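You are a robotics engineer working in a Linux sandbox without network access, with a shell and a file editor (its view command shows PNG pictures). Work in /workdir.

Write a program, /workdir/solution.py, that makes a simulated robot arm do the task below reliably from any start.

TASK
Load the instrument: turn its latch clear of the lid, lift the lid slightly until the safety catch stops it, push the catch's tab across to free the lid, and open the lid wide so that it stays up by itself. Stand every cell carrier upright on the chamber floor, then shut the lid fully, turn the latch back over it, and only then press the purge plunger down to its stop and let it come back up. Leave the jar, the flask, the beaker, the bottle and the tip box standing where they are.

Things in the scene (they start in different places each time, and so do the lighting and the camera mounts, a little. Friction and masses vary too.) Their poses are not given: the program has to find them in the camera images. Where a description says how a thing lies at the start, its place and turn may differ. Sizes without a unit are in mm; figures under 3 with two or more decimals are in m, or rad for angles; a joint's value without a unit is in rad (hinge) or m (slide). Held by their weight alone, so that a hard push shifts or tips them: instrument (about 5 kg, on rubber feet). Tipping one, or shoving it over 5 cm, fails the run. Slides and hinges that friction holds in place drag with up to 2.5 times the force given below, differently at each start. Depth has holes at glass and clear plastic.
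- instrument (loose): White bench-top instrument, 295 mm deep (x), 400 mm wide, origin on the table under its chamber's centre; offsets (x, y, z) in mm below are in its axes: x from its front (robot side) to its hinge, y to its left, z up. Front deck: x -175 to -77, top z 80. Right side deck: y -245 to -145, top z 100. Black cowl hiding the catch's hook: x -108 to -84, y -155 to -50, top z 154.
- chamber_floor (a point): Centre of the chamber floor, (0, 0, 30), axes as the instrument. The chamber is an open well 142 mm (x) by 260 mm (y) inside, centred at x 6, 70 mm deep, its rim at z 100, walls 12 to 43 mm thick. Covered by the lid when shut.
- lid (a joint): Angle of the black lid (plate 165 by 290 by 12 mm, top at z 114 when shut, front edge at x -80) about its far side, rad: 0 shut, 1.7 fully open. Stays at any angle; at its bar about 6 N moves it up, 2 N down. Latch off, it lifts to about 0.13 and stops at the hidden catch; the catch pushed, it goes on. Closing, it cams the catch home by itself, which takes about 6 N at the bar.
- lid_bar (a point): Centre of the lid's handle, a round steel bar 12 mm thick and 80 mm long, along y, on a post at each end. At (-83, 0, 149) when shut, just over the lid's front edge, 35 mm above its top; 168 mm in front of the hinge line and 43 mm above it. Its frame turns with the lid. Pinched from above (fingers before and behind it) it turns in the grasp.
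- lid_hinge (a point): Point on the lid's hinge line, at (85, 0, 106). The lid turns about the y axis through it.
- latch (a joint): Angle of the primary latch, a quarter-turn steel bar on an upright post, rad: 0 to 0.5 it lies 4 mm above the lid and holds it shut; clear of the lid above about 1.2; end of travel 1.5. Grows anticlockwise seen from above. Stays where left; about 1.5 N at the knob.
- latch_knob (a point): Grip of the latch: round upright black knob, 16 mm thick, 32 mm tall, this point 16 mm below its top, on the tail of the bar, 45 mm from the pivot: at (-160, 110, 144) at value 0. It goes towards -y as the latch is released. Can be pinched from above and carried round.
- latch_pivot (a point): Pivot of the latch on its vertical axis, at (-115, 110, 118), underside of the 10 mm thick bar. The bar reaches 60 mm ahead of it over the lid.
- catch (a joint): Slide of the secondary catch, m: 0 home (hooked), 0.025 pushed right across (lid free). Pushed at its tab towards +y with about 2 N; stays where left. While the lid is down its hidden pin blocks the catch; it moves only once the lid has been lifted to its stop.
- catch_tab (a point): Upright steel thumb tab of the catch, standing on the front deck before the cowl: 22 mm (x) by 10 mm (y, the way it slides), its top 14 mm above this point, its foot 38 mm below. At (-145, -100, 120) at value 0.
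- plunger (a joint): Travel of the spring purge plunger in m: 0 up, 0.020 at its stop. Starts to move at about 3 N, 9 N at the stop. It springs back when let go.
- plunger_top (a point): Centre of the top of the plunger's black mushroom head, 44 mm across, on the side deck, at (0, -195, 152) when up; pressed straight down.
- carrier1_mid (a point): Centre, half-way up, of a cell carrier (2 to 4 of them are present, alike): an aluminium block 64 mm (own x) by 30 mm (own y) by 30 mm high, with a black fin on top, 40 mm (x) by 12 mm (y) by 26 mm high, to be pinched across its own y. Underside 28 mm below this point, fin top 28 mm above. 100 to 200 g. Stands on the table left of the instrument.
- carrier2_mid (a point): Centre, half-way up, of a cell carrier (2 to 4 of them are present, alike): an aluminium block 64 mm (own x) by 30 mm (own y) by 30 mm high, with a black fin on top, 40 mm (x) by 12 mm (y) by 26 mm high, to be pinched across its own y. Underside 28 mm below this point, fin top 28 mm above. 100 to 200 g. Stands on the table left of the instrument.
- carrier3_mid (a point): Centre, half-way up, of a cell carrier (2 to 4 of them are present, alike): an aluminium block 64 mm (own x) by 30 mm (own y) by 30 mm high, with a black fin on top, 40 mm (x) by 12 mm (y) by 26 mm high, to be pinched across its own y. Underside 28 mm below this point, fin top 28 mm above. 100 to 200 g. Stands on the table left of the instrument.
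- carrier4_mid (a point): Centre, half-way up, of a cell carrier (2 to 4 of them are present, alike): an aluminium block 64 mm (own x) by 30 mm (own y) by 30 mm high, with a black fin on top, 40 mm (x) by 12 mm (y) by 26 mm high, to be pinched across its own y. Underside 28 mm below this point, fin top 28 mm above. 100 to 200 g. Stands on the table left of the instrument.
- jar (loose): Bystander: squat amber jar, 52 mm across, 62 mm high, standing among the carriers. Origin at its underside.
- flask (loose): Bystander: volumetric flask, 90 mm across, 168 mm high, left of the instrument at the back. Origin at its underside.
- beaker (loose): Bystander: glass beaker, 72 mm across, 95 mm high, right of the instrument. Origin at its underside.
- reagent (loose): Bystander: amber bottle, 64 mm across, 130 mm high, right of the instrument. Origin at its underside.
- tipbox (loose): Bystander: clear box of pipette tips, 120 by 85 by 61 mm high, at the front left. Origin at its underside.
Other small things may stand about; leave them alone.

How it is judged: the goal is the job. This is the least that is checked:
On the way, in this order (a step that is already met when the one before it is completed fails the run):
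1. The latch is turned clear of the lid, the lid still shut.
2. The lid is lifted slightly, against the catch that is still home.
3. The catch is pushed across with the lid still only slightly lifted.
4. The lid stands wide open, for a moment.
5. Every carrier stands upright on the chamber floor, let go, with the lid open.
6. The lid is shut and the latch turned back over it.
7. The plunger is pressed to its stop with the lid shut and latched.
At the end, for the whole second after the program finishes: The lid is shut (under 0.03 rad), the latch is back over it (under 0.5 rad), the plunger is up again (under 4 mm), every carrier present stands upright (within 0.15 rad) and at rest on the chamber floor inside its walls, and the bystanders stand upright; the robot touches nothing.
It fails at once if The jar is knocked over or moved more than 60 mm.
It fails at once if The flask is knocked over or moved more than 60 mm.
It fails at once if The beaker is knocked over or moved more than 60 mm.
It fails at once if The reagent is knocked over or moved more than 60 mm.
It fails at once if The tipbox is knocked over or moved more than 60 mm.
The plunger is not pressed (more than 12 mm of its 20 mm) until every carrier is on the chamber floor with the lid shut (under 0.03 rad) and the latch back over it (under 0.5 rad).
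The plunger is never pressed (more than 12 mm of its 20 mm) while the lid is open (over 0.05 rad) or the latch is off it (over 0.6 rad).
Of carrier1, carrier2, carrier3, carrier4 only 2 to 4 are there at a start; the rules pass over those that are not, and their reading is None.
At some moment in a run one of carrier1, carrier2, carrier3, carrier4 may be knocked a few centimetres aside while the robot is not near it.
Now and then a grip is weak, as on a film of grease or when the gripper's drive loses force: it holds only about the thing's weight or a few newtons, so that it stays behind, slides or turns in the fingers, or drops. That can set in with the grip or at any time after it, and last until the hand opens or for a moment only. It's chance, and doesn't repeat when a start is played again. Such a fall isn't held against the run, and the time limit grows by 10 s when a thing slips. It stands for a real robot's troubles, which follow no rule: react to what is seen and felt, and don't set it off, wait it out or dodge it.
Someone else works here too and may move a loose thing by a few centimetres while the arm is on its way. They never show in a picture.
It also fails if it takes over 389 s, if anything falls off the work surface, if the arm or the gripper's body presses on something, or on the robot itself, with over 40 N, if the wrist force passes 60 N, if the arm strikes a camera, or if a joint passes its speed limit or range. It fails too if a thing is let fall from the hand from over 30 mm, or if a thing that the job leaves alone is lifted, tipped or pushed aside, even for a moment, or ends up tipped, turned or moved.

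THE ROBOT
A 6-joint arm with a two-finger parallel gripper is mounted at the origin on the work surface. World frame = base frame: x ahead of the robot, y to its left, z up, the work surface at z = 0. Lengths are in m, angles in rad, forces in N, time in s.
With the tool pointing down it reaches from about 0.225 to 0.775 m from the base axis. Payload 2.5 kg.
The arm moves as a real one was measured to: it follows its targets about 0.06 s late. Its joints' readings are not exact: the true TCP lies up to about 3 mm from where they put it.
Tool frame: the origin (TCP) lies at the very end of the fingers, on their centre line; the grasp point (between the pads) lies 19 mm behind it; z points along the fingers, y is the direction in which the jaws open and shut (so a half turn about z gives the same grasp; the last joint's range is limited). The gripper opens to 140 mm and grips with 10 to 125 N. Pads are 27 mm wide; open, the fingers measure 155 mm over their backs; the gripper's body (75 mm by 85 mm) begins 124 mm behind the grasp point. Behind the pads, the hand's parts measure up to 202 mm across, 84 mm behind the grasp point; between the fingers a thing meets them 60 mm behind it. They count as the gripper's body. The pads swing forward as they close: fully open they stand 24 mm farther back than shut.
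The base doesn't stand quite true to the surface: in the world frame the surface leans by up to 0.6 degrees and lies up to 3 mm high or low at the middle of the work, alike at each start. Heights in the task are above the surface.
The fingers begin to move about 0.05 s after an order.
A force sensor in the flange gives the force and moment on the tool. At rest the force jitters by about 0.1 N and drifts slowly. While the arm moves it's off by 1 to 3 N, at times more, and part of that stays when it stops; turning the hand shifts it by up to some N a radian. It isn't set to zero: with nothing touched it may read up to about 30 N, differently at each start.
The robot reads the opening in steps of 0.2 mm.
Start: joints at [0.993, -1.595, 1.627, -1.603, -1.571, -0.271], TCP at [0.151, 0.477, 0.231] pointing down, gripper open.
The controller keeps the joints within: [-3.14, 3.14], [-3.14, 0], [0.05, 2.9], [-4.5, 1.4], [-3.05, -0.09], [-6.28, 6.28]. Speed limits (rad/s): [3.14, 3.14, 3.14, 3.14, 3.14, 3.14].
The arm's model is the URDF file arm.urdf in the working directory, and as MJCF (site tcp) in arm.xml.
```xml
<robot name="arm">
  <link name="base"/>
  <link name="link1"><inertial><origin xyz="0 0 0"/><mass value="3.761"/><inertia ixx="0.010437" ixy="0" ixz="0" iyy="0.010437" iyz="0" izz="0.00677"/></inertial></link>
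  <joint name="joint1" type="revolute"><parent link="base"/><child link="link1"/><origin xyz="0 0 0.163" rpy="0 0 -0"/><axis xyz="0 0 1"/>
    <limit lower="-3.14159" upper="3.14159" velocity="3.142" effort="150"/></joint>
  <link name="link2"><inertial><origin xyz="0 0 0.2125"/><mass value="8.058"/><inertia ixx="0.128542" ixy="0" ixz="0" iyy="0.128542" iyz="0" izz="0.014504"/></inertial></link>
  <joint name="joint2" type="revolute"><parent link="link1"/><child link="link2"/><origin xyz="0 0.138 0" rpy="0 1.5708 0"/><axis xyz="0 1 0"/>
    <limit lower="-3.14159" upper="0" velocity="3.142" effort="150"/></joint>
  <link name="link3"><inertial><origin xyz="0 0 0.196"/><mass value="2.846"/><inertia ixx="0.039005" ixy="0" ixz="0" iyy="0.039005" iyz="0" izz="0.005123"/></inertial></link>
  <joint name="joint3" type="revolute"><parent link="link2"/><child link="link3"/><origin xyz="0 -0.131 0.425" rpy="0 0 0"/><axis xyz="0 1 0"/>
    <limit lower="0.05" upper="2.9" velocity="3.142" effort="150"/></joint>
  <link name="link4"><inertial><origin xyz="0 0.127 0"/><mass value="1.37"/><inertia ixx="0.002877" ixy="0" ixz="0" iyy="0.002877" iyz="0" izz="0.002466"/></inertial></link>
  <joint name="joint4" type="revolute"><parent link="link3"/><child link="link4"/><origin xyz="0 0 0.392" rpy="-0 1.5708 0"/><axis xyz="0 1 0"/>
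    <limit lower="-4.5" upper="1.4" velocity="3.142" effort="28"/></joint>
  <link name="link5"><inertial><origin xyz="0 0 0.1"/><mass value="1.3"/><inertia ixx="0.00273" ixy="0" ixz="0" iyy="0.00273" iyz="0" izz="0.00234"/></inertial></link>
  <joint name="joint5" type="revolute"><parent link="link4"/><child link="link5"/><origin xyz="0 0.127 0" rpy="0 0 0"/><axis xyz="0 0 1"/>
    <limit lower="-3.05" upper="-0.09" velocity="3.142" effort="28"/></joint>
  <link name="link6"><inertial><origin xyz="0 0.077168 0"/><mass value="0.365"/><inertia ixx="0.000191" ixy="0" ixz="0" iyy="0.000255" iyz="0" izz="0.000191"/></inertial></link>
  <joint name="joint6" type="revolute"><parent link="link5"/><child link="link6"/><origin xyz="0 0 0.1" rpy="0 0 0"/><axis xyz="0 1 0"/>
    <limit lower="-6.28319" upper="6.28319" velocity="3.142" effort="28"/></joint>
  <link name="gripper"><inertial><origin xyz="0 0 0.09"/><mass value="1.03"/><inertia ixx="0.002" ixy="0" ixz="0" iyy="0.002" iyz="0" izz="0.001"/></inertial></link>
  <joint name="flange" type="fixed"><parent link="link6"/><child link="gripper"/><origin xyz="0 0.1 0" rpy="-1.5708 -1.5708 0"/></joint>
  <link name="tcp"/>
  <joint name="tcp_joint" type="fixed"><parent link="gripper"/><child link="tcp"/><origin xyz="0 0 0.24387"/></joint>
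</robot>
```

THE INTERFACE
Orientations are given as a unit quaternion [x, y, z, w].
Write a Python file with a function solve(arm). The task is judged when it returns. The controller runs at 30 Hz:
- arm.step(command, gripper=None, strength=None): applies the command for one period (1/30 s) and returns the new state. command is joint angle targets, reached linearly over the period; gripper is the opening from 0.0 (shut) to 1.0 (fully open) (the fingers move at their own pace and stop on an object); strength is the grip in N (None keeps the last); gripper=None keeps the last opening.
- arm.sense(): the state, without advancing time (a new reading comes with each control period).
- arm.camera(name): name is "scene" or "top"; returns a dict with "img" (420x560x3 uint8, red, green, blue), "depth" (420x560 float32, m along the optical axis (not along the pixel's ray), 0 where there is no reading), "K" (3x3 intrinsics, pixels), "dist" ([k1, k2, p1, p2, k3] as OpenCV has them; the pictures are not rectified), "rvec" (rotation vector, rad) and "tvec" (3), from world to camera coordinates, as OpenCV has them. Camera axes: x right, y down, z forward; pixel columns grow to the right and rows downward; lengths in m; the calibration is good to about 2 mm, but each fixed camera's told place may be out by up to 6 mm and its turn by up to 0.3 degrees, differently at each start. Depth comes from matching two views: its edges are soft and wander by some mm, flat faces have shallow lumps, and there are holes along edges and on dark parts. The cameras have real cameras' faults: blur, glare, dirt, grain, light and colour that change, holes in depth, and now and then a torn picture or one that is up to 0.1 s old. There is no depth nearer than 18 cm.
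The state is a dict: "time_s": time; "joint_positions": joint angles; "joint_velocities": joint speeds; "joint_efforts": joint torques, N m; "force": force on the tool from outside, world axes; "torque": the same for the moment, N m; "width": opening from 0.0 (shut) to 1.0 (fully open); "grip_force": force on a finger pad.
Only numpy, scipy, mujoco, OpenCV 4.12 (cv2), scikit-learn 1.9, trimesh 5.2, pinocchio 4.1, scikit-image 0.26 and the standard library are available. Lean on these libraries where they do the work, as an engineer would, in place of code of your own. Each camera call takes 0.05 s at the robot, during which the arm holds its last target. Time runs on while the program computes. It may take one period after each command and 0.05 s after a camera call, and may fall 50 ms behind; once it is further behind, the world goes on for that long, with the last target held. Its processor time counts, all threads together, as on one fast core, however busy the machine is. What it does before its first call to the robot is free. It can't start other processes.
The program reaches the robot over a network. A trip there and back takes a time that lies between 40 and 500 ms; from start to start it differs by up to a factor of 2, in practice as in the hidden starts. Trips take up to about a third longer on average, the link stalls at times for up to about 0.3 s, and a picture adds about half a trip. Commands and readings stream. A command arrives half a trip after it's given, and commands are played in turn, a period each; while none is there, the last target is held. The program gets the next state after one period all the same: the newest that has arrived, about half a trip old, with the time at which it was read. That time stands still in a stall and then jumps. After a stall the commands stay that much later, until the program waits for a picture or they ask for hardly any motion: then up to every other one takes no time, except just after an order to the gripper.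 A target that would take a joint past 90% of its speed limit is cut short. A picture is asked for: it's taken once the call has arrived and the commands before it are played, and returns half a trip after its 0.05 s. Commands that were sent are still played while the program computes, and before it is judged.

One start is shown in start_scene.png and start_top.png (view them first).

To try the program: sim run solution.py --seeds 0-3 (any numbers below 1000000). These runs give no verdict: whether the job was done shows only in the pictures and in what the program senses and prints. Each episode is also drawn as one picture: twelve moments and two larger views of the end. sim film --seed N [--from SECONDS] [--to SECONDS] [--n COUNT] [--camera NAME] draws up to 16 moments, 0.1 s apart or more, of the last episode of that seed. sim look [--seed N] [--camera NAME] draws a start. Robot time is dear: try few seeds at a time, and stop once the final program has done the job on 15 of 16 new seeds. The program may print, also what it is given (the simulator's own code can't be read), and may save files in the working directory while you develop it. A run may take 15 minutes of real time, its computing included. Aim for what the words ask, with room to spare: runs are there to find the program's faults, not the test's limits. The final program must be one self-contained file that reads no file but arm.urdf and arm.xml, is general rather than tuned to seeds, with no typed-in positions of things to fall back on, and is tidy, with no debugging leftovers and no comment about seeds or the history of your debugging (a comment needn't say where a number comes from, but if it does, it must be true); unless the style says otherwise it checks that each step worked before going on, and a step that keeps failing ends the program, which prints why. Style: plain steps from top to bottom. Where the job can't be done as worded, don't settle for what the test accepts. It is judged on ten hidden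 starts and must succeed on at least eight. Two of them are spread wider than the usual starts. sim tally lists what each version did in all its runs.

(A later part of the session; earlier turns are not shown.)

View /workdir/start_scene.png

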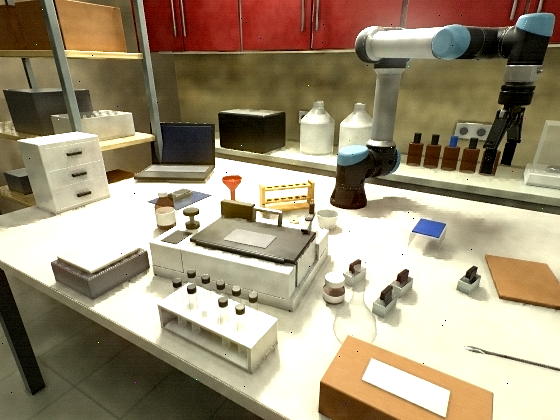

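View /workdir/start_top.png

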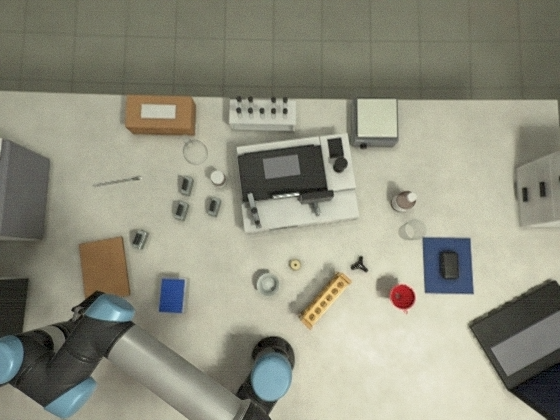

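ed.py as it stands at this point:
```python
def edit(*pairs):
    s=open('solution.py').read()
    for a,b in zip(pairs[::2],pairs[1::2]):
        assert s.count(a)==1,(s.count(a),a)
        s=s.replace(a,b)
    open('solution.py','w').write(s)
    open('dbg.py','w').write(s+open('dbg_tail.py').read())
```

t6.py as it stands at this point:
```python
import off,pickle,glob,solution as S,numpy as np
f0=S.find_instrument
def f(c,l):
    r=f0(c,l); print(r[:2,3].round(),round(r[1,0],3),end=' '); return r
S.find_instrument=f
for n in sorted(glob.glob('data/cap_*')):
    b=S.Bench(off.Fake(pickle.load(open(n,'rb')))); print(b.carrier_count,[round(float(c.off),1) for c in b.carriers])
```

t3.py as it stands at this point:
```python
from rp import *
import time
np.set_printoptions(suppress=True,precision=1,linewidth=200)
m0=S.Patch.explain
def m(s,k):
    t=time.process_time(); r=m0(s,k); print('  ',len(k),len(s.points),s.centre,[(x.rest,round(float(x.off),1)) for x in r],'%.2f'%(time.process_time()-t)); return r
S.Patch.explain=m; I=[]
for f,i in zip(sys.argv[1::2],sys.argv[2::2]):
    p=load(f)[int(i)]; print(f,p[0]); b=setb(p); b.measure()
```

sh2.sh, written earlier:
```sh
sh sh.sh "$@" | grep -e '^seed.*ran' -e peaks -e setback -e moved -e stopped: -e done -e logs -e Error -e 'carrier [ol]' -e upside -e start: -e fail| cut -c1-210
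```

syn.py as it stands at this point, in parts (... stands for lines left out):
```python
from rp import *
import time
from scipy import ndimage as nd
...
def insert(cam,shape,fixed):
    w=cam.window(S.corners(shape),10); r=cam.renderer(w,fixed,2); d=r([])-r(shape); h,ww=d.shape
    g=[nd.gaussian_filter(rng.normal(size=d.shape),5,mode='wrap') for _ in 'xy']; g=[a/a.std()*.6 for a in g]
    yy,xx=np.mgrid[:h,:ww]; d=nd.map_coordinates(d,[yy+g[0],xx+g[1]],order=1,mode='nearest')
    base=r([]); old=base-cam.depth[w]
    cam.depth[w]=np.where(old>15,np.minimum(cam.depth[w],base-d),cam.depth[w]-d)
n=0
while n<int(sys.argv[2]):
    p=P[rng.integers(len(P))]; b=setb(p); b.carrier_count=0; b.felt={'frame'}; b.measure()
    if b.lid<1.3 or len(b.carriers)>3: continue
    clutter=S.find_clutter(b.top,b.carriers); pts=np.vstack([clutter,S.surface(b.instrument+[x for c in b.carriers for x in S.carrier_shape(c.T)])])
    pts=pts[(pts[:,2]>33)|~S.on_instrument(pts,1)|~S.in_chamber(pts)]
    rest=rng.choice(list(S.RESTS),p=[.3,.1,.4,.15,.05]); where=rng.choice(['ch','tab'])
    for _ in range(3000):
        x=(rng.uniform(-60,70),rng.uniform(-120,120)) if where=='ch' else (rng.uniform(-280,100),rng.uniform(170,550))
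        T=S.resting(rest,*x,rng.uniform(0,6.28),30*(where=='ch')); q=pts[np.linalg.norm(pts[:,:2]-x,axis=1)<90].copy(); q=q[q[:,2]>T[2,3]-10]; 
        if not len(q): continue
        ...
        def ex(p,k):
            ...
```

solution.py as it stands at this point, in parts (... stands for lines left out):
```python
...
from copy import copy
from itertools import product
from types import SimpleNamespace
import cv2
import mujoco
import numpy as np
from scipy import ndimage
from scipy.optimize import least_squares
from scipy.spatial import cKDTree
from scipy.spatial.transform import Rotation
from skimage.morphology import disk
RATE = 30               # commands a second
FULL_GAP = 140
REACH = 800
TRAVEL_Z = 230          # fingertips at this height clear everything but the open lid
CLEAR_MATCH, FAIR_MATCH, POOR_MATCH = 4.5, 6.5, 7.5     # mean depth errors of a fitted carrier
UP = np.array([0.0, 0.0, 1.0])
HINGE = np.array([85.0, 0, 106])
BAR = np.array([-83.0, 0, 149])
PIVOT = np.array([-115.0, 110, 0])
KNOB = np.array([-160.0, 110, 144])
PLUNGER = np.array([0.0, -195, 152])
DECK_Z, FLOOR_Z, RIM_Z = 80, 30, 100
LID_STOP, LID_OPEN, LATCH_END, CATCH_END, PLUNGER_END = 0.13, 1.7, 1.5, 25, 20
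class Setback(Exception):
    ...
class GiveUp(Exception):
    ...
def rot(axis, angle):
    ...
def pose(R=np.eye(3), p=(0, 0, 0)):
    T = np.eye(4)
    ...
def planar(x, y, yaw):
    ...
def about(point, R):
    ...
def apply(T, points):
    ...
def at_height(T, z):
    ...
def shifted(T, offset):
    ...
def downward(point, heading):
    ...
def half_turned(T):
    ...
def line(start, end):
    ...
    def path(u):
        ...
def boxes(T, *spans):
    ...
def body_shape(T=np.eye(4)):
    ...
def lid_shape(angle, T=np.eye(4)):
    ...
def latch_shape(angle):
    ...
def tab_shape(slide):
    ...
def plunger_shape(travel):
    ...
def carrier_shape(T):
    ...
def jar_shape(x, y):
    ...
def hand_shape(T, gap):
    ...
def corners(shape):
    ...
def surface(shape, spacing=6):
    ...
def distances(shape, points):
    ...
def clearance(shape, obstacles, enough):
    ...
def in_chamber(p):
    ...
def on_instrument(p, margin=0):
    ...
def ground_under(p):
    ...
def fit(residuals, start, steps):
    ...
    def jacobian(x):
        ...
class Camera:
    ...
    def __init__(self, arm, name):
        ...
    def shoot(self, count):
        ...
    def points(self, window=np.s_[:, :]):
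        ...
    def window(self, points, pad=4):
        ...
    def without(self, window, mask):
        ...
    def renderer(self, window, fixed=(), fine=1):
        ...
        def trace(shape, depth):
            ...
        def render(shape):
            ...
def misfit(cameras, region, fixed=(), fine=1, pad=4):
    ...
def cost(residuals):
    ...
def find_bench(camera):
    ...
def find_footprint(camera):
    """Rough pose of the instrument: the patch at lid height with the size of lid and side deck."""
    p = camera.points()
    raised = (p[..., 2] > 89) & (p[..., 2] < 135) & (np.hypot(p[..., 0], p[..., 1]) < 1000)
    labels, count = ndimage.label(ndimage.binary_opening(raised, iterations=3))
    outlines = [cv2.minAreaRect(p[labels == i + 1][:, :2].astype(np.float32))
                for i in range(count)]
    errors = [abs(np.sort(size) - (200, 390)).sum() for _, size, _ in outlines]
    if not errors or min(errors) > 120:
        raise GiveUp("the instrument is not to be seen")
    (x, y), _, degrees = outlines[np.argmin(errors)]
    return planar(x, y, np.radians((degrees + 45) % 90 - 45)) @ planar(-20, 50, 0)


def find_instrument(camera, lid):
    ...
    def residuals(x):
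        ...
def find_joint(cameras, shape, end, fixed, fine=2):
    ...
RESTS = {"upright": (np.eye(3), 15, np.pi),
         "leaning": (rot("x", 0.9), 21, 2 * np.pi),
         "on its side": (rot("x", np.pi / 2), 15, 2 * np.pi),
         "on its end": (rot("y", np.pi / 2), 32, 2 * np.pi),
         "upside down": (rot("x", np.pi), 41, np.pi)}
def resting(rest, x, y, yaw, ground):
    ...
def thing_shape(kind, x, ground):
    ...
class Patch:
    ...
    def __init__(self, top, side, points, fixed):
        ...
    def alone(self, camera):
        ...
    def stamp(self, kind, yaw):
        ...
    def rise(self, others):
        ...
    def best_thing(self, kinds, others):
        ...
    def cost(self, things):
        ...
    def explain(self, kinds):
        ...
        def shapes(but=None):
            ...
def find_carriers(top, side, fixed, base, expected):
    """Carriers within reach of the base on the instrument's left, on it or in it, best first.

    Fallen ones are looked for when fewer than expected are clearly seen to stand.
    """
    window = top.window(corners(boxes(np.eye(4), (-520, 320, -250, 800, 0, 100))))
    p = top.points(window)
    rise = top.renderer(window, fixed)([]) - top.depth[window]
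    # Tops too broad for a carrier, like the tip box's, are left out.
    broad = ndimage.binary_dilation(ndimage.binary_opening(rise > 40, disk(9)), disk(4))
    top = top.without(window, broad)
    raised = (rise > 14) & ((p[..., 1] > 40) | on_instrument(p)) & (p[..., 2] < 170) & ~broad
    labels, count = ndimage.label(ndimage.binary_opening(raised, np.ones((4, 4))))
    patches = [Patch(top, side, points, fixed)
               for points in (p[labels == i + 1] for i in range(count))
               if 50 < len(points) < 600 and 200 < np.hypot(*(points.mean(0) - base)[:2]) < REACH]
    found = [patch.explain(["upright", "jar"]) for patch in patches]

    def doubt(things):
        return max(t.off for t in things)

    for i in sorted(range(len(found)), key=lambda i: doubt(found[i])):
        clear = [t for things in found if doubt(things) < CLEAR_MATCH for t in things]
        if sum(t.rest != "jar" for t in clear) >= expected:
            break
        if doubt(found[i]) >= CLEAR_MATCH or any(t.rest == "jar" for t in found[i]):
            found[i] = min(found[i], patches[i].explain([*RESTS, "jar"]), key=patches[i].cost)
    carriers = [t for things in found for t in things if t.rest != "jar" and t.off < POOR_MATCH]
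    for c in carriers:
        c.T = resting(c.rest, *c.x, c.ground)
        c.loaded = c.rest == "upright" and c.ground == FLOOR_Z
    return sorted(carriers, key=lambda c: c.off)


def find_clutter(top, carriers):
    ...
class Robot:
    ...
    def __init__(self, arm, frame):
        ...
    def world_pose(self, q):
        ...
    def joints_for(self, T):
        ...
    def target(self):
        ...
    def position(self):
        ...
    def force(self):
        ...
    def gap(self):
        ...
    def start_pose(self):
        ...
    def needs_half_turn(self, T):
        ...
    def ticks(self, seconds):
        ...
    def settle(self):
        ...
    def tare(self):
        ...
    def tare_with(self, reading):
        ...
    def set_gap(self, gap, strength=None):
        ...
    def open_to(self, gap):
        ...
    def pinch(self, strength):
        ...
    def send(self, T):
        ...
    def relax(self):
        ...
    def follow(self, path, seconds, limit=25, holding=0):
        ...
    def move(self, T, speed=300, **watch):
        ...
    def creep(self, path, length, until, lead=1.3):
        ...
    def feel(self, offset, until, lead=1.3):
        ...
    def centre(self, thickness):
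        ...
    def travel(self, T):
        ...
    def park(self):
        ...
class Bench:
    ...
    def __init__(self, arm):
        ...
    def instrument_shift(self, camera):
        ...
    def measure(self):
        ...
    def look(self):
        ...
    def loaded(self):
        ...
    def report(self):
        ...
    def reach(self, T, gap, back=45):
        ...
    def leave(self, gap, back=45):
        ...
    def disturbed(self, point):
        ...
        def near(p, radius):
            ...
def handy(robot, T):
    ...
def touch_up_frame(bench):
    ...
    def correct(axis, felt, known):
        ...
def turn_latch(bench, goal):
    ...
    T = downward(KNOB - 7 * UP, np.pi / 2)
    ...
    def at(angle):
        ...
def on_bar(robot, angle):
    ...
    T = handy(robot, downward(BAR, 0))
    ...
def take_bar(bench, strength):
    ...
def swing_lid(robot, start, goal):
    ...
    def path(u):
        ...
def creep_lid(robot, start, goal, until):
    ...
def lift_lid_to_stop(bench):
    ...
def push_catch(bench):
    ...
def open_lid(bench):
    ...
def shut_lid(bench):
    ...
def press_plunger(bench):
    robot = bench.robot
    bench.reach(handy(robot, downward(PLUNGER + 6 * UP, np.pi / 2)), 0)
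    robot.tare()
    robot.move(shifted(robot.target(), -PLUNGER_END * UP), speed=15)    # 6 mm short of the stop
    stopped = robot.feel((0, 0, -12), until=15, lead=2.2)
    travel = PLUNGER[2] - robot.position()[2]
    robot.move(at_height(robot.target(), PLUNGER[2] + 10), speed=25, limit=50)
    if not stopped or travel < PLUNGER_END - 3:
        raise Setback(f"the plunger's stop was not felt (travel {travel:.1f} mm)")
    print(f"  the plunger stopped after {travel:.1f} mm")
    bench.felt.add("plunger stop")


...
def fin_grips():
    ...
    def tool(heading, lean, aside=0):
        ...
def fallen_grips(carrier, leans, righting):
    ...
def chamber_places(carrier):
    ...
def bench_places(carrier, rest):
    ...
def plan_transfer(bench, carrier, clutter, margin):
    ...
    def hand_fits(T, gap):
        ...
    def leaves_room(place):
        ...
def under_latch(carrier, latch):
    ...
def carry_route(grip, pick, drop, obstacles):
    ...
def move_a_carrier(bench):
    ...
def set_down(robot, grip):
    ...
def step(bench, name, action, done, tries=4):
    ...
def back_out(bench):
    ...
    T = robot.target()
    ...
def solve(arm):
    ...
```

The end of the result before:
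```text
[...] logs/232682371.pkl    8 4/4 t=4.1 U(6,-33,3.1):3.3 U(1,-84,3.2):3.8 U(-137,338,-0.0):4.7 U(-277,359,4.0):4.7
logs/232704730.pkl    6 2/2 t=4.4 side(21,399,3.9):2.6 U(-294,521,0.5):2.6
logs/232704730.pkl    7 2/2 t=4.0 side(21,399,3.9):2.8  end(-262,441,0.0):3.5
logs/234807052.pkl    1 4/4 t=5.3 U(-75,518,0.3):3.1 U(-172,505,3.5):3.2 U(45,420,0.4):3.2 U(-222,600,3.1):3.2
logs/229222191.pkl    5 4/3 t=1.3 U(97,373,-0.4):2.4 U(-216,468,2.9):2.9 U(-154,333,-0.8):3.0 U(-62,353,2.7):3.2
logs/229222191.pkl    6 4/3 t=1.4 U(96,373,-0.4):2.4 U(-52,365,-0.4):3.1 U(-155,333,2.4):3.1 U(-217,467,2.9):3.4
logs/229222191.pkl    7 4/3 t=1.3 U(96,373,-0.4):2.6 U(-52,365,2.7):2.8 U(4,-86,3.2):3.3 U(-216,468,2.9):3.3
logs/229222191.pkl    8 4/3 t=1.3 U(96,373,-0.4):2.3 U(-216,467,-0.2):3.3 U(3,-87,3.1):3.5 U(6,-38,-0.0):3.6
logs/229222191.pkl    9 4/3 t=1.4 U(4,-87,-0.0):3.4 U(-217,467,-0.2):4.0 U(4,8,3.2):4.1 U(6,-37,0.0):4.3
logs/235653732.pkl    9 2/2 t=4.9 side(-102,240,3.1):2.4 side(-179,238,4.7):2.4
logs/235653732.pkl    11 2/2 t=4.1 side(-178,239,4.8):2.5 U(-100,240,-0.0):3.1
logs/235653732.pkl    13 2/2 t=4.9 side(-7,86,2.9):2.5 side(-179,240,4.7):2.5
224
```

```bash
cd /workdir; python - <<'E'
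from ed import edit
edit('ndimage.binary_opening(raised, iterations=3)','ndimage.binary_opening(raised, np.ones((13, 13)))')
E
export OMP_NUM_THREADS=1 OPENBLAS_NUM_THREADS=1; python t6.py
sed -i 's/b.carrier_count=0; b.felt/b.carrier_count=p[3]; b.felt/; s/        if not len(q): continue/        if not len(q) or np.hypot(*(b.robot.frame@T)[:2,3])>775: continue/' syn.py
for i in 1 2 3 4; do python syn.py 2$i 20 > /tmp/s$i 2>&1 & done; wait; cat /tmp/s[1-4] | grep -e BAD -e '^     ' -e Err -e NOPLAN| sed 's/array//g' | cut -c1-190; cat /tmp/s[1-4] | grep -c n=; python t3.py logs/229231577.pkl 0 logs/234807052.pkl 1
```

```text
[ 4. -2.] -0.026 [-3. -2.] -0.026 [ 0. -0.] -0.0 3 [3.2, 3.3, 3.4]
[ 0. -1.] -0.006 [  7. -11.] -0.017 [ 0. -0.] -0.0 2 [2.3, 3.2]
[ 4. -1.] -0.008 [-6. -1.] -0.007 [0. 0.] 0.0 4 [2.3, 2.3, 2.6, 2.6]
[ 4. -2.] -0.019 [ 7. -2.] -0.014 [ 0. -0.] -0.001 2 [3.0, 3.2]
[ 4. -2.] 0.001 [ 8. -5.] 0.003 [ 0. -0.] 0.0 2 [2.8, 2.8]
[ 2. -1.] 0.011 [4. 2.] 0.009 [0. 0.] 0.0 2 [2.6, 3.1]
[ 1. -1.] -0.012 [8. 0.] -0.012 [-0.  0.] -0.0 3 [2.6, 3.4, 3.5]
[ 3. -2.] 0.002 [1. 0.] -0.005 [ 0. -0.] 0.0 4 [2.4, 2.5, 2.7, 3.2]
[ 4. -0.] -0.005 [-6.  2.] -0.006 [ 0. -0.] -0.0 4 [2.7, 3.0, 3.6, 3.7]
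[ 0. -1.] -0.011 [8. 2.] -0.014 [ 0. -0.] -0.0 4 [2.4, 2.5, 2.6, 3.6]
[ 2. -0.] -0.015 [4. 5.] -0.015 [-0. -0.] 0.0 2 [2.3, 3.1]
[ 3. -2.] -0.001 [11. -3.] -0.002 [ 0. -0.] -0.0 4 [2.6, 2.8, 3.0, 4.8]
ch leaning      d= 0.2 n=4/4 -> leaning      e=  2.9 a=0.04 off=3.0 t=7.7  phantoms=[][ 5.8 66.9] NOPLAN t=0.1
ch on its end   d= 4.3 n=4/4 -> on its end   e=  0.3 a=0.06 off=3.9 t=4.2  phantoms=[][-36.    5.8] NOPLAN t=0.2
ch leaning      d= 8.0 n=4/4 -> leaning      e=  0.4 a=0.03 off=3.6 t=3.4  phantoms=[][-20.1 -12.4] NOPLAN t=0.1
ch on its end   d= 1.4 n=4/4 -> on its end   e=  2.3 a=0.03 off=5.4 t=3.2  phantoms=[][ 47.9 111.1] NOPLAN t=0.2
tab leaning      d= 2.6 n=4/4 -> leaning      e=  0.4 a=0.01 off=4.0 t=3.4  phantoms=[][ 79.7 204.1] NOPLAN t=0.1
tab upside down  d= 1.0 n=4/4 -> upside down  e=  0.9 a=0.05 off=4.1 t=3.6  phantoms=[][ 37.7 198.4] NOPLAN t=0.1
ch leaning      d= 1.6 n=4/4 -> leaning      e=  1.1 a=0.06 off=3.9 t=3.3  phantoms=[][39.9 94.5] NOPLAN t=0.1
80
logs/229231577.pkl 2.15
   2 121 [ 24.4 443.3  35.7] [('upright', 3.8)] 0.21
   2 133 [ -3.6 534.1  54.3] [('jar', 3.6)] 0.20
   2 105 [-93.8 470.1  36. ] [('upright', 3.0)] 0.19
   2 116 [-122.2  341.2   34.6] [('upright', 2.6)] 0.18
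   2 68 [-247.7  118.2   18.9] [('upright', 11.7)] 0.18
   2 153 [-251.3  519.8   35. ] [('upright', 3.4)] 0.20
   2 440 [-411.8   77.8   75. ] [('jar', 17.4), ('upright', 15.5), ('upright', 17.1)] 2.24
Traceback (most recent call last):
  File "/workdir/t3.py", line 9, in <module>
    p=load(f)[int(i)]; print(f,p[0]); b=setb(p); b.measure()
                                                 ~~~~~~~~~^^
  File "/workdir/solution.py", line 736, in measure
    self.carrier_count = min(4, max(self.carrier_count, sure))
                                ~~~^^^^^^^^^^^^^^^^^^^^^^^^^^
TypeError: '>' not supported between instances of 'int' and 'NoneType'
```

```bash
cd /workdir; python - <<'E'
from ed import edit
edit('''    found = [patch.explain(["upright", "jar"])''','''    patches = [patch for patch in patches if patch.centre[2] - patch.ground < 64]
    found = [patch.explain(["upright", "jar"])''',
'robot.target(), -PLUNGER_END * UP), speed=15)','robot.target(), -PLUNGER_END * UP), speed=15)',
'''    """Carriers within reach of the base on the instrument's left, on it or in it, best first.''','''    """Carriers in the arm's reach that are left of the instrument, on it or in it, best first.''')
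E
sed -n '383,815p' solution.py; awk 'length>100' solution.py
```

```text
        return (bare - self.top.depth[self.window]).astype(np.float32)

    def best_thing(self, kinds, others):
        """Slide every kind at every yaw over the patch, then fit the best few properly."""
        rise = self.rise(others)
        valid = np.isfinite(rise).astype(np.float32)
        rise = np.clip(np.nan_to_num(rise), -20, 70)
        rays = self.top.rays[self.window] @ self.top.T[:3, :3].T
        spots = self.top.T[:3, 3] + rays * (self.ground + 25 - self.top.T[2, 3]) / rays[..., 2:]
        near = self.outline.query(spots[..., :2])[0] < 6
        guesses = []
        for kind in kinds:
            for yaw in np.arange(0, RESTS[kind][2] if kind in RESTS else 0.1, np.pi / 12):
                stamp = self.stamp(kind, yaw)
                gain = 2 * cv2.filter2D(rise, -1, stamp) - cv2.filter2D(valid, -1, stamp ** 2)
                best = np.unravel_index(np.argmax(np.where(near, gain, -np.inf)), gain.shape)
                guesses.append((-gain[best], kind, (*spots[best][:2], yaw)))
        guesses.sort()
        picks = []
        for _, kind, x in guesses:
            if len(picks) < 3 and all(k != kind or np.cos(x[2] - y[2]) < 0.7 for k, y in picks):
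                picks.append((kind, x))
        region = np.vstack([corners(thing_shape(kind, x, self.ground)) for kind, x in picks])
        error = misfit(self.cameras, region, self.fixed + others)
        things = []
        for kind, x in picks:
            x = fit(lambda x: error(thing_shape(kind, x, self.ground)), x, (3, 3, 0.12))
            things.append(SimpleNamespace(rest=kind, x=x, ground=self.ground,
                                          shape=thing_shape(kind, x, self.ground)))
        return min(things, key=lambda thing: cost(error(thing.shape)))

    def cost(self, things):
        error = misfit(self.cameras, self.points, self.fixed, pad=12)
        return cost(error([box for t in things for box in t.shape])) * (1 + 0.15 * len(things))

    def explain(self, kinds):
        """Add things while some of the patch is left over. Each gets its mean depth error."""
        def shapes(but=None):
            return [box for thing in things if thing is not but for box in thing.shape]

        things = []
        for _ in range(3):
            things.append(self.best_thing(kinds, shapes()))
            for i in list(range(len(things))) * 2 * (len(things) > 1):
                things[i] = self.best_thing(kinds, shapes(but=things[i]))
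            if (distances(shapes(), self.points) > 9).sum() < 30:
                break
        for thing in things:
            error = misfit([self.top], corners(thing.shape), self.fixed + shapes(but=thing))
            x = fit(lambda x: error(thing_shape(thing.rest, x, self.ground)), thing.x, (2, 2, 0.1))
            left = error(thing_shape(thing.rest, x, self.ground))
            left = left[abs(left - error([])) > 0.3]
            thing.off = np.minimum(abs(left), 25).mean() if len(left) > 60 else np.inf
        return things


def find_carriers(top, side, fixed, base, expected):
    """Carriers in the arm's reach that are left of the instrument, on it or in it, best first.

    Fallen ones are looked for when fewer than expected are clearly seen to stand.
    """
    window = top.window(corners(boxes(np.eye(4), (-520, 320, -250, 800, 0, 100))))
    p = top.points(window)
    rise = top.renderer(window, fixed)([]) - top.depth[window]
    # Tops too broad for a carrier, like the tip box's, are left out.
    broad = ndimage.binary_dilation(ndimage.binary_opening(rise > 40, disk(9)), disk(4))
    top = top.without(window, broad)
    raised = (rise > 14) & ((p[..., 1] > 40) | on_instrument(p)) & (p[..., 2] < 170) & ~broad
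    labels, count = ndimage.label(ndimage.binary_opening(raised, np.ones((4, 4))))
    patches = [Patch(top, side, points, fixed)
               for points in (p[labels == i + 1] for i in range(count))
               if 50 < len(points) < 600 and 200 < np.hypot(*(points.mean(0) - base)[:2]) < REACH]
    patches = [patch for patch in patches if patch.centre[2] - patch.ground < 64]
    found = [patch.explain(["upright", "jar"]) for patch in patches]

    def doubt(things):
        return max(t.off for t in things)

    for i in sorted(range(len(found)), key=lambda i: doubt(found[i])):
        clear = [t for things in found if doubt(things) < CLEAR_MATCH for t in things]
        if sum(t.rest != "jar" for t in clear) >= expected:
            break
        if doubt(found[i]) >= CLEAR_MATCH or any(t.rest == "jar" for t in found[i]):
            found[i] = min(found[i], patches[i].explain([*RESTS, "jar"]), key=patches[i].cost)
    carriers = [t for things in found for t in things if t.rest != "jar" and t.off < POOR_MATCH]
    for c in carriers:
        c.T = resting(c.rest, *c.x, c.ground)
        c.loaded = c.rest == "upright" and c.ground == FLOOR_Z
    return sorted(carriers, key=lambda c: c.off)


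def find_clutter(top, carriers):
    """Points on the other things on the bench. A big hole in the depth counts as the flask."""
    window = top.window(corners(boxes(np.eye(4), (-550, 300, -100, 850, 0, 0))))
    p, render = top.points(window), top.renderer(window)
    shapes = [box for c in carriers for box in carrier_shape(c.T)]
    blur = ndimage.binary_dilation(render([]) - render(shapes) > 1) & (p[..., 2] < 45)
    p = p[(p[..., 2] > 10) & (p[..., 2] < 200) & ~on_instrument(p, 10) & ~blur]
    p = p[distances(shapes, p) > 9]
    radius = ndimage.distance_transform_edt(np.isnan(top.depth[window]))
    labels, count = ndimage.label(radius > 8)
    glass = []
    for pixel in ndimage.maximum_position(radius, labels, range(1, count + 1)):
        ray = top.T[:3, :3] @ top.rays[window][pixel]
        x, y, _ = top.T[:3, 3] + ray * (45 - top.T[2, 3]) / ray[2]
        for z, r in zip(range(15, 180, 12), (40, 46, 48, 48, 44, 36, 26) + (18,) * 7):
            turn = np.linspace(0, 2 * np.pi, 40)
            glass.append(np.c_[x + r * np.cos(turn), y + r * np.sin(turn), np.full(40, z)])
    return np.vstack([p] + glass)


# ---------------------------------------------------------------- moving

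class Robot:
    """Tool motion in the instrument's frame, watched through the wrist's force sensor."""

    def __init__(self, arm, frame):
        self.arm, self.frame = arm, frame
        self.model = mujoco.MjModel.from_xml_path("arm.xml")
        self.data = mujoco.MjData(self.model)
        self.state = arm.sense()
        self.q = np.array(self.state["joint_positions"])
        self.q_start = self.q.copy()
        self.free_gap = FULL_GAP    # the opening last ordered, pinches apart
        self.tares = []
        self.tare_with(self.state["force"])

    def world_pose(self, q):
        self.data.qpos[:] = q
        mujoco.mj_kinematics(self.model, self.data)
        return pose(self.data.site_xmat[0].reshape(3, 3), 1000 * self.data.site_xpos[0])

    def joints_for(self, T):
        """Joint angles for a tool pose, near the present ones; None if it is out of reach."""
        goal, q, J = self.frame @ T, self.q.copy(), np.zeros((6, 6))
        low, high = self.model.jnt_range.T
        for _ in range(40):
            now = self.world_pose(q)
            error = np.r_[(goal - now)[:3, 3] / 1000,
                          cv2.Rodrigues(goal[:3, :3] @ now[:3, :3].T)[0].ravel()]
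            if abs(error).max() < 1e-5:
                return q
            mujoco.mj_comPos(self.model, self.data)
            mujoco.mj_jacSite(self.model, self.data, J[:3], J[3:], 0)
            change = np.linalg.solve(J.T @ J + 1e-6 * np.eye(6), J.T @ error)
            q = np.clip(q + change / max(1, abs(change).max() / 0.4), low + 0.08, high - 0.08)
        return None

    def target(self):
        return np.linalg.inv(self.frame) @ self.world_pose(self.q)

    def position(self):
        """Where the newest reading puts the fingertips."""
        return (np.linalg.inv(self.frame) @ self.world_pose(self.state["joint_positions"]))[:3, 3]

    def force(self):
        turn = self.world_pose(self.state["joint_positions"])[:3, :3]
        return (self.state["force"] - self.zero - turn @ self.turning_zero) @ self.frame[:3, :3]

    def gap(self):
        return self.state["width"] * FULL_GAP

    def start_pose(self):
        return np.linalg.inv(self.frame) @ self.world_pose(self.q_start)

    def needs_half_turn(self, T):
        """Whether the same grasp half a turn round needs less turning from the start."""
        return self.start_pose()[:3, 1] @ T[:3, 1] < 0

    def ticks(self, seconds):
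        """Hold the target for a time, as the robot's own clock tells it, period by period."""
        self.state = self.arm.step(self.q)
        end = self.state["time_s"] + seconds
        while self.state["time_s"] < end:
            yield
            self.state = self.arm.step(self.q)

    def settle(self):
        for _ in self.ticks(0.7):
            if abs(self.state["joint_positions"] - self.q).max() < 3e-4:
                break

    def tare(self):
        self.settle()
        self.tare_with(np.mean([self.state["force"] for _ in self.ticks(0.15)], axis=0))

    def tare_with(self, reading):
        """Zero the sensor. Part of its offset turns with the hand; the tares so far tell which."""
        turn = self.world_pose(self.state["joint_positions"])[:3, :3]
        self.tares.append((turn, reading))
        turns, readings = (np.concatenate(np.diff(part, axis=0, prepend=[part[0]]))
                           for part in zip(*self.tares))
        self.turning_zero = np.linalg.solve(turns.T @ turns + 0.03 * np.eye(3), turns.T @ readings)
        self.zero = reading - turn @ self.turning_zero

    def set_gap(self, gap, strength=None):
        self.free_gap = gap
        self.state = self.arm.step(self.q, gap / FULL_GAP, strength)

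    def open_to(self, gap):
        self.set_gap(gap)
        for _ in self.ticks(1.5):
            if abs(self.gap() - gap) < 1:
                break

    def pinch(self, strength):
        """Close the jaws until they stop, and return the gap."""
        before = self.gap()
        self.state = self.arm.step(self.q, 0.0, strength)
        gap, since = before, self.state["time_s"]
        for _ in self.ticks(2):
            if abs(self.gap() - gap) > 0.5:
                gap, since = self.gap(), self.state["time_s"]
            elif gap < before - 1 and self.state["time_s"] > since + 0.25:
                break
        return self.gap()

    def send(self, T):
        """Command a nearby tool pose, over more than one period if a joint has far to go."""
        q = self.joints_for(T)
        if q is None:
            raise Setback("a pose is out of reach")
        periods = int(abs(q - self.q).max() * RATE / 2) + 1
        for self.q in np.linspace(self.q, q, periods + 1)[1:]:
            self.state = self.arm.step(self.q)

    def relax(self):
        """Stop pressing: command the place where the arm is."""
        self.send(pose(self.target()[:3, :3], self.position()))

    def follow(self, path, seconds, limit=25, holding=0):
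        """Ease along path(0..1). Stop at too much force, or if a held thickness is lost."""
        for t in np.linspace(0, 1, int(max(seconds, 0.3) * RATE) + 1)[1:]:
            self.send(path(t * t * (3 - 2 * t)))
            if np.linalg.norm(self.force()) > limit:
                force = self.force().round()
                self.relax()
                raise Setback(f"the hand met a force of {force} N")
            if self.gap() < holding / 2 - 1:
                raise Setback("the grip was lost")

    def move(self, T, speed=300, **watch):
        path, length, turn = line(self.target(), T)
        if length > 0.05 or turn > 1e-3:
            self.follow(path, max(length / speed, length ** 0.5 / 16, turn / 1.1), **watch)

    def creep(self, path, length, until, lead=1.3):
        """Feel along path(0..1) until the force against the motion is reached; say if it was.

        The target never leads the newest reading by more than the lead, which bounds the
        force however late that reading is.
        """
        u, pressed, moved = 0, 0, self.state["time_s"]
        while self.state["time_s"] < moved + 1.0:
            ahead = path(u + 0.1 / length)[:3, 3] - path(u)[:3, 3]
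            ahead /= np.linalg.norm(ahead)
            pressed = pressed + 1 if -self.force() @ ahead > until else 0
            if pressed == 3:
                return True
            spare = lead - (path(u)[:3, 3] - self.position()) @ ahead
            if spare > 0.03 and u < 1 and not pressed:
                u, moved = min(1, u + min(spare, lead / 6) / length), self.state["time_s"]
            self.send(path(u))
        return u < 1

    def feel(self, offset, until, lead=1.3):
        path, length, _ = line(self.target(), shifted(self.target(), offset))
        return self.creep(path, length, until, lead)

    def centre(self, thickness):
        """Pinch a fixed part lightly and give way along the jaws; return where its middle is."""
        self.pinch(10)
        T, calm = self.target(), 0
        axis = T[:3, 1]
        for _ in range(5 * RATE):
            push = self.force() @ axis
            spare = max(0, self.gap() - thickness - 1) / 2
            middle = self.position() + axis * (push / 20 + spare * np.clip(push / 15, -1, 1))
            T = shifted(T, 0.4 * (middle - T[:3, 3]))
            self.send(T)
            calm = calm + 1 if abs(push) < 5 else 0
            if calm > 15 and abs(self.gap() - thickness) < 4:
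                return self.position()
        raise Setback(f"a part {thickness} mm thick was not felt (gap {self.gap():.1f} mm)")

    def travel(self, T):
        """Go up, across and down to a pose."""
        z = max(TRAVEL_Z, T[2, 3], self.target()[2, 3])
        self.move(at_height(self.target(), z), limit=45)
        self.move(at_height(T, z), speed=380, limit=45)
        self.move(T, limit=45)

    def park(self):
        """Go back to the start, where the arm hides nothing from the cameras."""
        self.travel(at_height(self.start_pose(), TRAVEL_Z))
        wound, T = self.q_start[5] - self.q[5], self.target()
        if abs(wound) > 1:
            self.follow(lambda u: T @ pose(rot("z", u * wound)), abs(wound) / 1.3)
        self.tare()


# ---------------------------------------------------------------- the work place

class Bench:
    """The robot, the cameras, and what they last saw."""

    def __init__(self, arm):
        self.top, self.side = self.cameras = Camera(arm, "top"), Camera(arm, "scene")
        planes = [find_bench(camera) for camera in self.cameras]
        for camera, plane in zip(self.cameras, planes):
            camera.T = np.linalg.inv(plane) @ camera.T
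        rough, frames = find_footprint(self.top), []
        for camera, plane in zip(self.cameras, planes):
            camera.T = np.linalg.inv(rough) @ camera.T
            exact = find_instrument(camera, 0)
            camera.T = np.linalg.inv(exact) @ camera.T
            frames.append(plane @ rough @ exact)
        frames = np.array(frames)
        self.robot = Robot(arm, pose(Rotation.from_matrix(frames[:, :3, :3]).mean().as_matrix(),
                                     frames[:, :3, 3].mean(0)))
        self.carrier_count = 0
        self.lid, self.lid_drag = 0, 10
        self.felt = set()       # what has been confirmed by touch
        self.measure()

    def instrument_shift(self, camera):
        """How the instrument has moved from the frame's origin, or None if it has not."""
        shift, box = find_instrument(camera, self.lid), corners(body_shape())
        return shift if np.linalg.norm(apply(shift, box) - box, axis=1).max() > 6 else None

    def measure(self):
        for _ in range(3):
            self.lid = find_joint(self.cameras, lid_shape, LID_OPEN, body_shape(), fine=1)
            shift = self.instrument_shift(self.top)
            if shift is None:
                break
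            print(f"  the instrument has moved by {shift[:2, 3].round()} mm")
            self.robot.frame = self.robot.frame @ shift
            for camera in self.cameras:
                camera.T = np.linalg.inv(shift) @ camera.T
        fixed = body_shape() + lid_shape(self.lid)
        self.latch = find_joint([self.top], latch_shape, LATCH_END, fixed)
        self.catch = find_joint([self.top], tab_shape, CATCH_END, fixed)
        self.plunger = find_joint([self.top], plunger_shape, PLUNGER_END, fixed)
        self.instrument = (fixed + latch_shape(self.latch) + tab_shape(self.catch)
                           + plunger_shape(self.plunger))
        self.carriers = []
        if "frame" not in self.felt or self.carrier_count < 2 or self.lid > 1.3:
            base = np.linalg.inv(self.robot.frame)[:3, 3]
            found = find_carriers(self.top, self.side, self.instrument, base,
                                  self.carrier_count if self.lid > 1.3 else 0)
            # While the lid is shut none can have fallen, so a fair match is a carrier too.
            worst = CLEAR_MATCH if self.lid > 1.3 else FAIR_MATCH
            sure = sum(c.rest == "upright" and c.off < worst for c in found)
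            self.carrier_count = min(4, max(self.carrier_count, sure))
            self.carriers = found[:self.carrier_count]

    def look(self):
        self.robot.park()
        self.top.shoot(3)
        self.side.shoot(2)
        self.measure()

    def loaded(self):
        return sum(c.loaded for c in self.carriers)

    def report(self):
        text = (f"lid {self.lid:.3f}, latch {self.latch:.2f}, catch {self.catch:.0f} mm, "
                f"plunger {self.plunger:.0f} mm")
        for c in self.carriers:
            text += f"; carrier {c.rest} at {c.T[:3, 3].round()}"
        return text

    def reach(self, T, gap, back=45):
        """Bring the open jaws to a pose at the instrument, checking on the way that it stands."""
        robot = self.robot
        robot.set_gap(gap, 10)
        robot.travel(T @ pose(p=(0, 0, -back)))
        self.side.shoot(1)
        if self.instrument_shift(self.side) is not None:
            raise Setback("the instrument was moved")
        robot.tare()
        robot.move(T, speed=50, limit=10)

    def leave(self, gap, back=45):
        """Let go and draw the fingers straight back."""
        self.robot.open_to(gap)
        self.robot.move(self.robot.target() @ pose(p=(0, 0, -back)), speed=80, limit=45)

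    def disturbed(self, point):
        """Compare the side view around a point with the last look: (changed, well seen)."""
        window = self.side.window(corners(boxes(pose(p=point), (-60, 60, -60, 60, -20, 50))))
        before, depth = self.side.points(window), self.side.depth[window]
        self.side.shoot(2)
        now = self.side.points(window)

        def near(p, radius):
            return (np.linalg.norm((p - point)[..., :2], axis=2) < radius) & (p[..., 2] > 8)

        below_hand = now[..., 2] < point[2] + 70
        changed = (abs(self.side.depth[window] - depth) > 12) & below_hand
        changed = ndimage.binary_opening(changed & (near(before, 45) | near(now, 55)),
                                         np.ones((3, 3)))
        return changed.sum() > 20, (near(before, 36) & near(now, 36)).sum() > 120


# ---------------------------------------------------------------- actions at the instrument

def handy(robot, T):
    return half_turned(T) if robot.needs_half_turn(T) else T


def touch_up_frame(bench):
    """Correct the cameras' frame by touch: z on the front deck, x at the bar, y at the cowl."""
    robot = bench.robot

    def correct(axis, felt, known):
        if abs(felt - known) > 15:
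            raise Setback("touch and sight disagree")
        robot.frame = robot.frame @ pose(p=np.eye(3)[axis] * (felt - known))
        print(f"  {'xyz'[axis]} corrected by {felt - known:.1f} mm")

    bench.reach(handy(robot, downward((-140, 10, DECK_Z + 11), np.pi / 2)), 0, back=80)
    robot.tare()
    if not robot.feel((0, 0, -24), until=5):
        raise Setback("the front deck was not felt")
    correct(2, robot.position()[2], DECK_Z)
    robot.relax()
    bench.leave(0, back=100)

    bench.reach(handy(robot, downward(BAR - 15 * UP, 0)), 50)
    robot.tare()
    correct(0, robot.centre(12)[0], BAR[0])
```

```bash
cd /workdir; python - <<'E'
from ed import edit
edit('DECK_Z + 11','DECK_Z + 13','robot.feel((0, 0, -24), until=5)','robot.feel((0, 0, -28), until=5)',
'''            for i in list(range(len(things))) * 2 * (len(things) > 1):
                things[i] = self.best_thing(kinds, shapes(but=things[i]))
''','''            if len(things) > 1:
                for _, i in product(range(2), range(len(things))):
                    things[i] = self.best_thing(kinds, shapes(but=things[i]))
''')
E
md5sum solution.py; time sim run solution.py --seeds 100-107 > f1.txt; sh sh2.sh f1.txt; sim tally solution.py | tail -2
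```

```text
93bf188f63f8130f32d183d60db4f484  solution.py
seed 100: ran (202.56 s, 3.7 s of it while the program computed)
 peaks : {'wrist_N': 32.24, 'joint_speed': 0.6}; upsets: ['carrier3 knocked at 8.4 s']
 start: lid -0.005, latch 0.18, catch 4 mm, plunger 1 mm; U [-143. 336. 15.]; U [-27. 275. 15.]
 done
seed 101: ran (182.16 s, 2.93 s of it while the program computed)
 peaks : {'wrist_N': 33.58, 'joint_speed': 0.59}; upsets: ['carrier1 knocked at 31.4 s']
 start: lid 0.005, latch 0.12, catch 3 mm, plunger 6 mm; U [-143. 252. 15.]; U [-229. 374. 15.]
 done
seed 102: ran (253.83 s, 9.26 s of it while the program computed)
 peaks : {'wrist_N': 29.64, 'joint_speed': 0.6}; upsets: ['carrier3 knocked at 11.2 s', 'carrier1 was moved 26 mm at 128.8 s']
 start: lid 0.000, latch 0.10, catch -1 mm, plunger 0 mm; U [ 28. 277. 15.]; U [-297. 434. 15.]; U [-161. 305. 15.]; U [-102. 546. 15.]
 setback: the grip was lost
 setback: the grip was lost
 done
seed 103: ran (212.97 s, 6.75 s of it while the program computed)
 peaks : {'wrist_N': 35.8, 'joint_speed': 0.63}; upsets: ['carrier3 knocked at 24.1 s', 'carrier1 was moved 18 mm at 135.9 s']
 start: lid 0.000, latch 0.07, catch 2 mm, plunger 1 mm; U [-10. 680. 15.]; U [-154. 447. 15.]; U [ 51. 436. 15.]
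 setback: something was moved while the arm was on its way
 done
seed 104: ran (168.23 s, 2.48 s of it while the program computed)
 peaks : {'wrist_N': 32.61, 'joint_speed': 0.57}; upsets: ['carrier2 knocked at 30.0 s']
 start: lid 0.002, latch 0.08, catch -0 mm, plunger 1 mm; U [-221. 412. 15.]; U [-90. 271. 15.]
 done
seed 105: ran (213.63 s, 11.64 s of it while the program computed)
 peaks : {'wrist_N': 29.64, 'joint_speed': 0.54}; upsets: ['carrier2 knocked at 30.1 s', 'carrier1 was moved 29 mm at 33.4 s']
 start: lid 0.000, latch 0.05, catch 1 mm, plunger 1 mm; U [-196. 235. 15.]; U [-62. 240. 15.]; U [-48. 335. 15.]
 setback: the grip was lost
 done
seed 106: ran (175.47 s, 2.72 s of it while the program computed)
 peaks : {'wrist_N': 29.57, 'joint_speed': 0.61}; upsets: ['carrier3 knocked at 46.5 s']
 start: lid 0.000, latch 0.23, catch -6 mm, plunger 0 mm; U [-163. 269. 15.]; U [-49. 285. 15.]
 done
seed 107: ran (222.77 s, 5.63 s of it while the program computed)
 peaks : {'wrist_N': 33.96, 'joint_speed': 0.63}; upsets: ['carrier2 knocked at 52.9 s']
 start: lid -0.004, latch 0.20, catch 0 mm, plunger 5 mm; U [-46. 532. 15.]; U [ 50. 548. 15.]; U [ 28. 324. 15.]
 done
version 17, hD.py: 2 runs, on seeds 4,6; peak wrist force 32 N, highest fall 91 mm, largest shift of a thing to be left alone 0 mm
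version 18, solution.py as it stands: 8 runs, on seeds 100-107; peak wrist force 36 N, highest fall 0 mm, largest shift of a thing to be left alone 0 mm

real	11m45.402s
user	0m0.037s
sys	0m0.000s
```

```bash
cd /workdir; md5sum solution.py; sim run solution.py --seeds 108-115 > f2.txt; sh sh2.sh f2.txt; sim tally solution.py | tail -4; ls pics | grep -E '_1[01][0-9]'
```

```text
93bf188f63f8130f32d183d60db4f484  solution.py
seed 108: ran (230.69 s, 5.38 s of it while the program computed)
 peaks : {'wrist_N': 30.07, 'joint_speed': 0.6}; upsets: ['carrier2 knocked at 55.6 s', 'carrier1 was moved 27 mm at 92.4 s']
 start: lid 0.003, latch 0.15, catch -1 mm, plunger 1 mm; U [ 10. 216. 15.]; U [-95. 486. 15.]; U [-90. 368. 15.]; U [-164. 279. 15.]
 done
seed 109: ran (233.24 s, 7.34 s of it while the program computed)
 peaks : {'wrist_N': 32.57, 'joint_speed': 0.58}
 start: lid 0.000, latch 0.11, catch 3 mm, plunger 2 mm; U [-114. 481. 15.]; U [ 36. 366. 15.]; U [-125. 391. 15.]; U [ 31. 250. 15.]
 done
seed 110: ran (309.02 s, 19.43 s of it while the program computed)
 peaks : {'wrist_N': 29.87, 'joint_speed': 0.63}; upsets: ['carrier3 knocked at 50.4 s']
 start: lid 0.003, latch 0.07, catch -0 mm, plunger 3 mm; U [ 43. 477. 15.]; U [-183. 433. 15.]; U [-59. 475. 15.]; U [-70. 561. 15.]
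 setback: the instrument was moved
 the instrument has moved by [-6. 1.] mm
 setback: the instrument was moved
 setback: the instrument was moved
 setback: the grip was lost
 done
seed 111: ran (222.99 s, 7.55 s of it while the program computed)
 peaks : {'wrist_N': 31.48, 'joint_speed': 0.63}; upsets: ['carrier1 knocked at 13.2 s']
 start: lid -0.003, latch 0.04, catch 0 mm, plunger -0 mm; U [-197. 607. 15.]; U [ 3. 410. 15.]; U [-46. 599. 15.]
 done
 peaks : {'wrist_N': 63.28, 'joint_speed': 0.53}; upsets: ['carrier1 knocked at 55.4 s']
 start: lid -0.000, latch 0.07, catch -1 mm, plunger 1 mm; U [-145. 265. 15.]; U [ 11. 292. 15.]; U [-293. 321. 15.]; U [-57. 339. 15.]
seed 113: ran (223.86 s, 6.96 s of it while the program computed)
 peaks : {'wrist_N': 31.23, 'joint_speed': 0.59}
 start: lid -0.002, latch 0.21, catch 1 mm, plunger -1 mm; U [-18. 460. 15.]; U [-110. 276. 15.]; U [-223. 371. 15.]; U [-101. 519. 15.]
 done
seed 114: ran (241.52 s, 7.77 s of it while the program computed)
 peaks : {'wrist_N': 30.84, 'joint_speed': 0.61}; upsets: ['carrier1 knocked at 9.2 s']
 start: lid -0.005, latch 0.17, catch -1 mm, plunger 6 mm; U [-114. 462. 15.]; U [-89. 542. 15.]; U [-83. 353. 15.]; U [ 79. 302. 15.]
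 done
seed 115: ran (238.17 s, 6.96 s of it while the program computed)
 peaks : {'wrist_N': 33.86, 'joint_speed': 0.61}; upsets: ['carrier1 knocked at 35.3 s']
 start: lid -0.000, latch 0.14, catch -0 mm, plunger 3 mm; U [-89. 446. 15.]; U [-169. 611. 15.]; U [ 14. 521. 15.]; U [ 60. 366. 15.]
 done
version 15, dbg.py: 8 runs, on seeds 20-27; peak wrist force 34 N, highest fall 0 mm, largest shift of a thing to be left alone 0 mm
version 16, hL.py: 1 runs, on seeds 3; peak wrist force 35 N, highest fall 0 mm, largest shift of a thing to be left alone 0 mm
version 17, hD.py: 2 runs, on seeds 4,6; peak wrist force 32 N, highest fall 91 mm, largest shift of a thing to be left alone 0 mm
version 18, solution.py as it stands: 16 runs, on seeds 100-115; peak wrist force 63 N, highest fall 0 mm, largest shift of a thing to be left alone 0 mm
film_53_100.png
film_53_101.png
film_53_102.png
film_53_103.png
film_53_104.png
film_53_105.png
film_53_106.png
film_53_107.png
film_61_108.png
film_61_109.png
film_61_110.png
film_61_111.png
film_61_112.png
film_61_113.png
film_61_114.png
film_61_115.png
```

```bash
cd /workdir; grep -n -A14 'seed 112' f2.txt | cut -c1-400; grep -n -A22 'seed 110' f2.txt | cut -c1-400
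```

View /workdir/pics/film_61_112.png

```bash
cd /workdir; sed -n 1,560p solution.py
```

```bash
cd /workdir; sed -n 561,1100p solution.py
```

```text
95:seed 112: stopped at 118.16 s: the force at the wrist passed 60 N (118.16 s, 3.06 s of it while the program computed)
96-  peaks (forces smoothed over 0.04 s; joint_speed as a share of its limit): {'wrist_N': 63.28, 'joint_speed': 0.53}; upsets: ['carrier1 knocked at 55.4 s']
97-  printed:
98-    start: lid -0.000, latch 0.07, catch -1 mm, plunger 1 mm; carrier upright at [-145.  265.   15.]; carrier upright at [ 11. 292.  15.]; carrier upright at [-293.  321.   15.]; carrier upright at [-57. 339.  15.]
99-      z corrected by -4.1 mm
100-      x corrected by -2.9 mm
101-      y corrected by -0.6 mm
102-     28.1 s  find the instrument by touch: lid -0.000, latch 0.06, catch 0 mm, plunger 1 mm
103-     40.0 s  release the latch: lid -0.002, latch 1.47, catch -1 mm, plunger 1 mm
104-     53.6 s  lift the lid to its stop: lid 0.131, latch 1.49, catch 0 mm, plunger 2 mm
105-     65.6 s  push the catch across: lid 0.127, latch 1.45, catch 25 mm, plunger 1 mm
106-     83.8 s  open the lid: lid 1.672, latch 1.46, catch 23 mm, plunger 1 mm; carrier upright at [-145.  265.   15.]; carrier upright at [-56. 340.  15.]; carrier upright at [-292.  321.   15.]; carrier upright at [ 12. 239.  15.]
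107-    104.7 s  load the carriers: lid 1.673, latch 1.43, catch 23 mm, plunger 1 mm; carrier upright at [-145.  266.   15.]; carrier upright at [-291.  321.   15.]; carrier upright at [-56. 340.  15.]
108-seed 113: ran (223.86 s, 6.96 s of it while the program computed)
109-  peaks (forces smoothed over 0.04 s; joint_speed as a share of its limit): {'wrist_N': 31.23, 'joint_speed': 0.59}
--
175:seed 112 drawn, picture: /workdir/pics/film_61_112.png
176-seed 113 drawn, picture: /workdir/pics/film_61_113.png
177-seed 114 drawn, picture: /workdir/pics/film_61_114.png
178-seed 115 drawn, picture: /workdir/pics/film_61_115.png
179-8 run
43:seed 110: ran (309.02 s, 19.43 s of it while the program computed)
44-  peaks (forces smoothed over 0.04 s; joint_speed as a share of its limit): {'wrist_N': 29.87, 'joint_speed': 0.63}; upsets: ['carrier3 knocked at 50.4 s']
45-  printed:
46-    start: lid 0.003, latch 0.07, catch -0 mm, plunger 3 mm; carrier upright at [ 43. 477.  15.]; carrier upright at [-183.  433.   15.]; carrier upright at [-59. 475.  15.]; carrier upright at [-70. 561.  15.]
47-      z corrected by 5.8 mm
48-      x corrected by 2.2 mm
49-      setback: the instrument was moved
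50-      the instrument has moved by [-6.  1.] mm
51-     25.6 s  find the instrument by touch: lid 0.004, latch 0.10, catch -2 mm, plunger 3 mm; carrier upright at [ 47. 477.  15.]; carrier upright at [-180.  432.   15.]; carrier upright at [-53. 474.  15.]; carrier upright at [-65. 559.  15.]
52-      z corrected by -0.0 mm
53-      x corrected by 2.0 mm
54-      y corrected by -0.9 mm
55-     53.8 s  find the instrument by touch: lid 0.005, latch 0.07, catch -2 mm, plunger 3 mm
56-      setback: the instrument was moved
57-     61.2 s  release the latch: lid 0.007, latch 0.08, catch -2 mm, plunger 3 mm
58-     74.1 s  release the latch: lid 0.003, latch 1.50, catch -2 mm, plunger 3 mm
59-     88.5 s  lift the lid to its stop: lid 0.132, latch 1.50, catch -2 mm, plunger 3 mm
60-      setback: the instrument was moved
61-     97.3 s  push the catch across: lid 0.132, latch 1.56, catch -2 mm, plunger 3 mm
62-    117.1 s  push the catch across: lid 0.132, latch 1.50, catch 23 mm, plunger 4 mm
63-    136.6 s  open the lid: lid 1.634, latch 1.50, catch 25 mm, plunger 3 mm; carrier upright at [-172.  482.   15.]; carrier upright at [ 48. 477.  15.]; carrier upright at [-51. 474.  15.]; carrier upright at [-65. 559.  15.]
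64-    167.1 s  load the carriers: lid 1.635, latch 1.40, catch 25 mm, plunger 3 mm; carrier upright at [ 47. 477.  15.]; carrier upright at [-172.  482.   15.]; carrier upright at [  5. -77.  45.]; carrier upright at [-64. 560.  15.]
65-    193.7 s  load the carriers: lid 1.635, latch 1.40, catch 25 mm, plunger 3 mm; carrier upright at [  6. -34.  45.]; carrier upright at [  5. -77.  45.]; carrier upright at [-173.  482.   15.]; carrier upright at [-65. 559.  15.]
--
173:seed 110 drawn, picture: /workdir/pics/film_61_110.png
174-seed 111 drawn, picture: /workdir/pics/film_61_111.png
175-seed 112 drawn, picture: /workdir/pics/film_61_112.png
176-seed 113 drawn, picture: /workdir/pics/film_61_113.png
177-seed 114 drawn, picture: /workdir/pics/film_61_114.png
178-seed 115 drawn, picture: /workdir/pics/film_61_115.png
179-8 run
```

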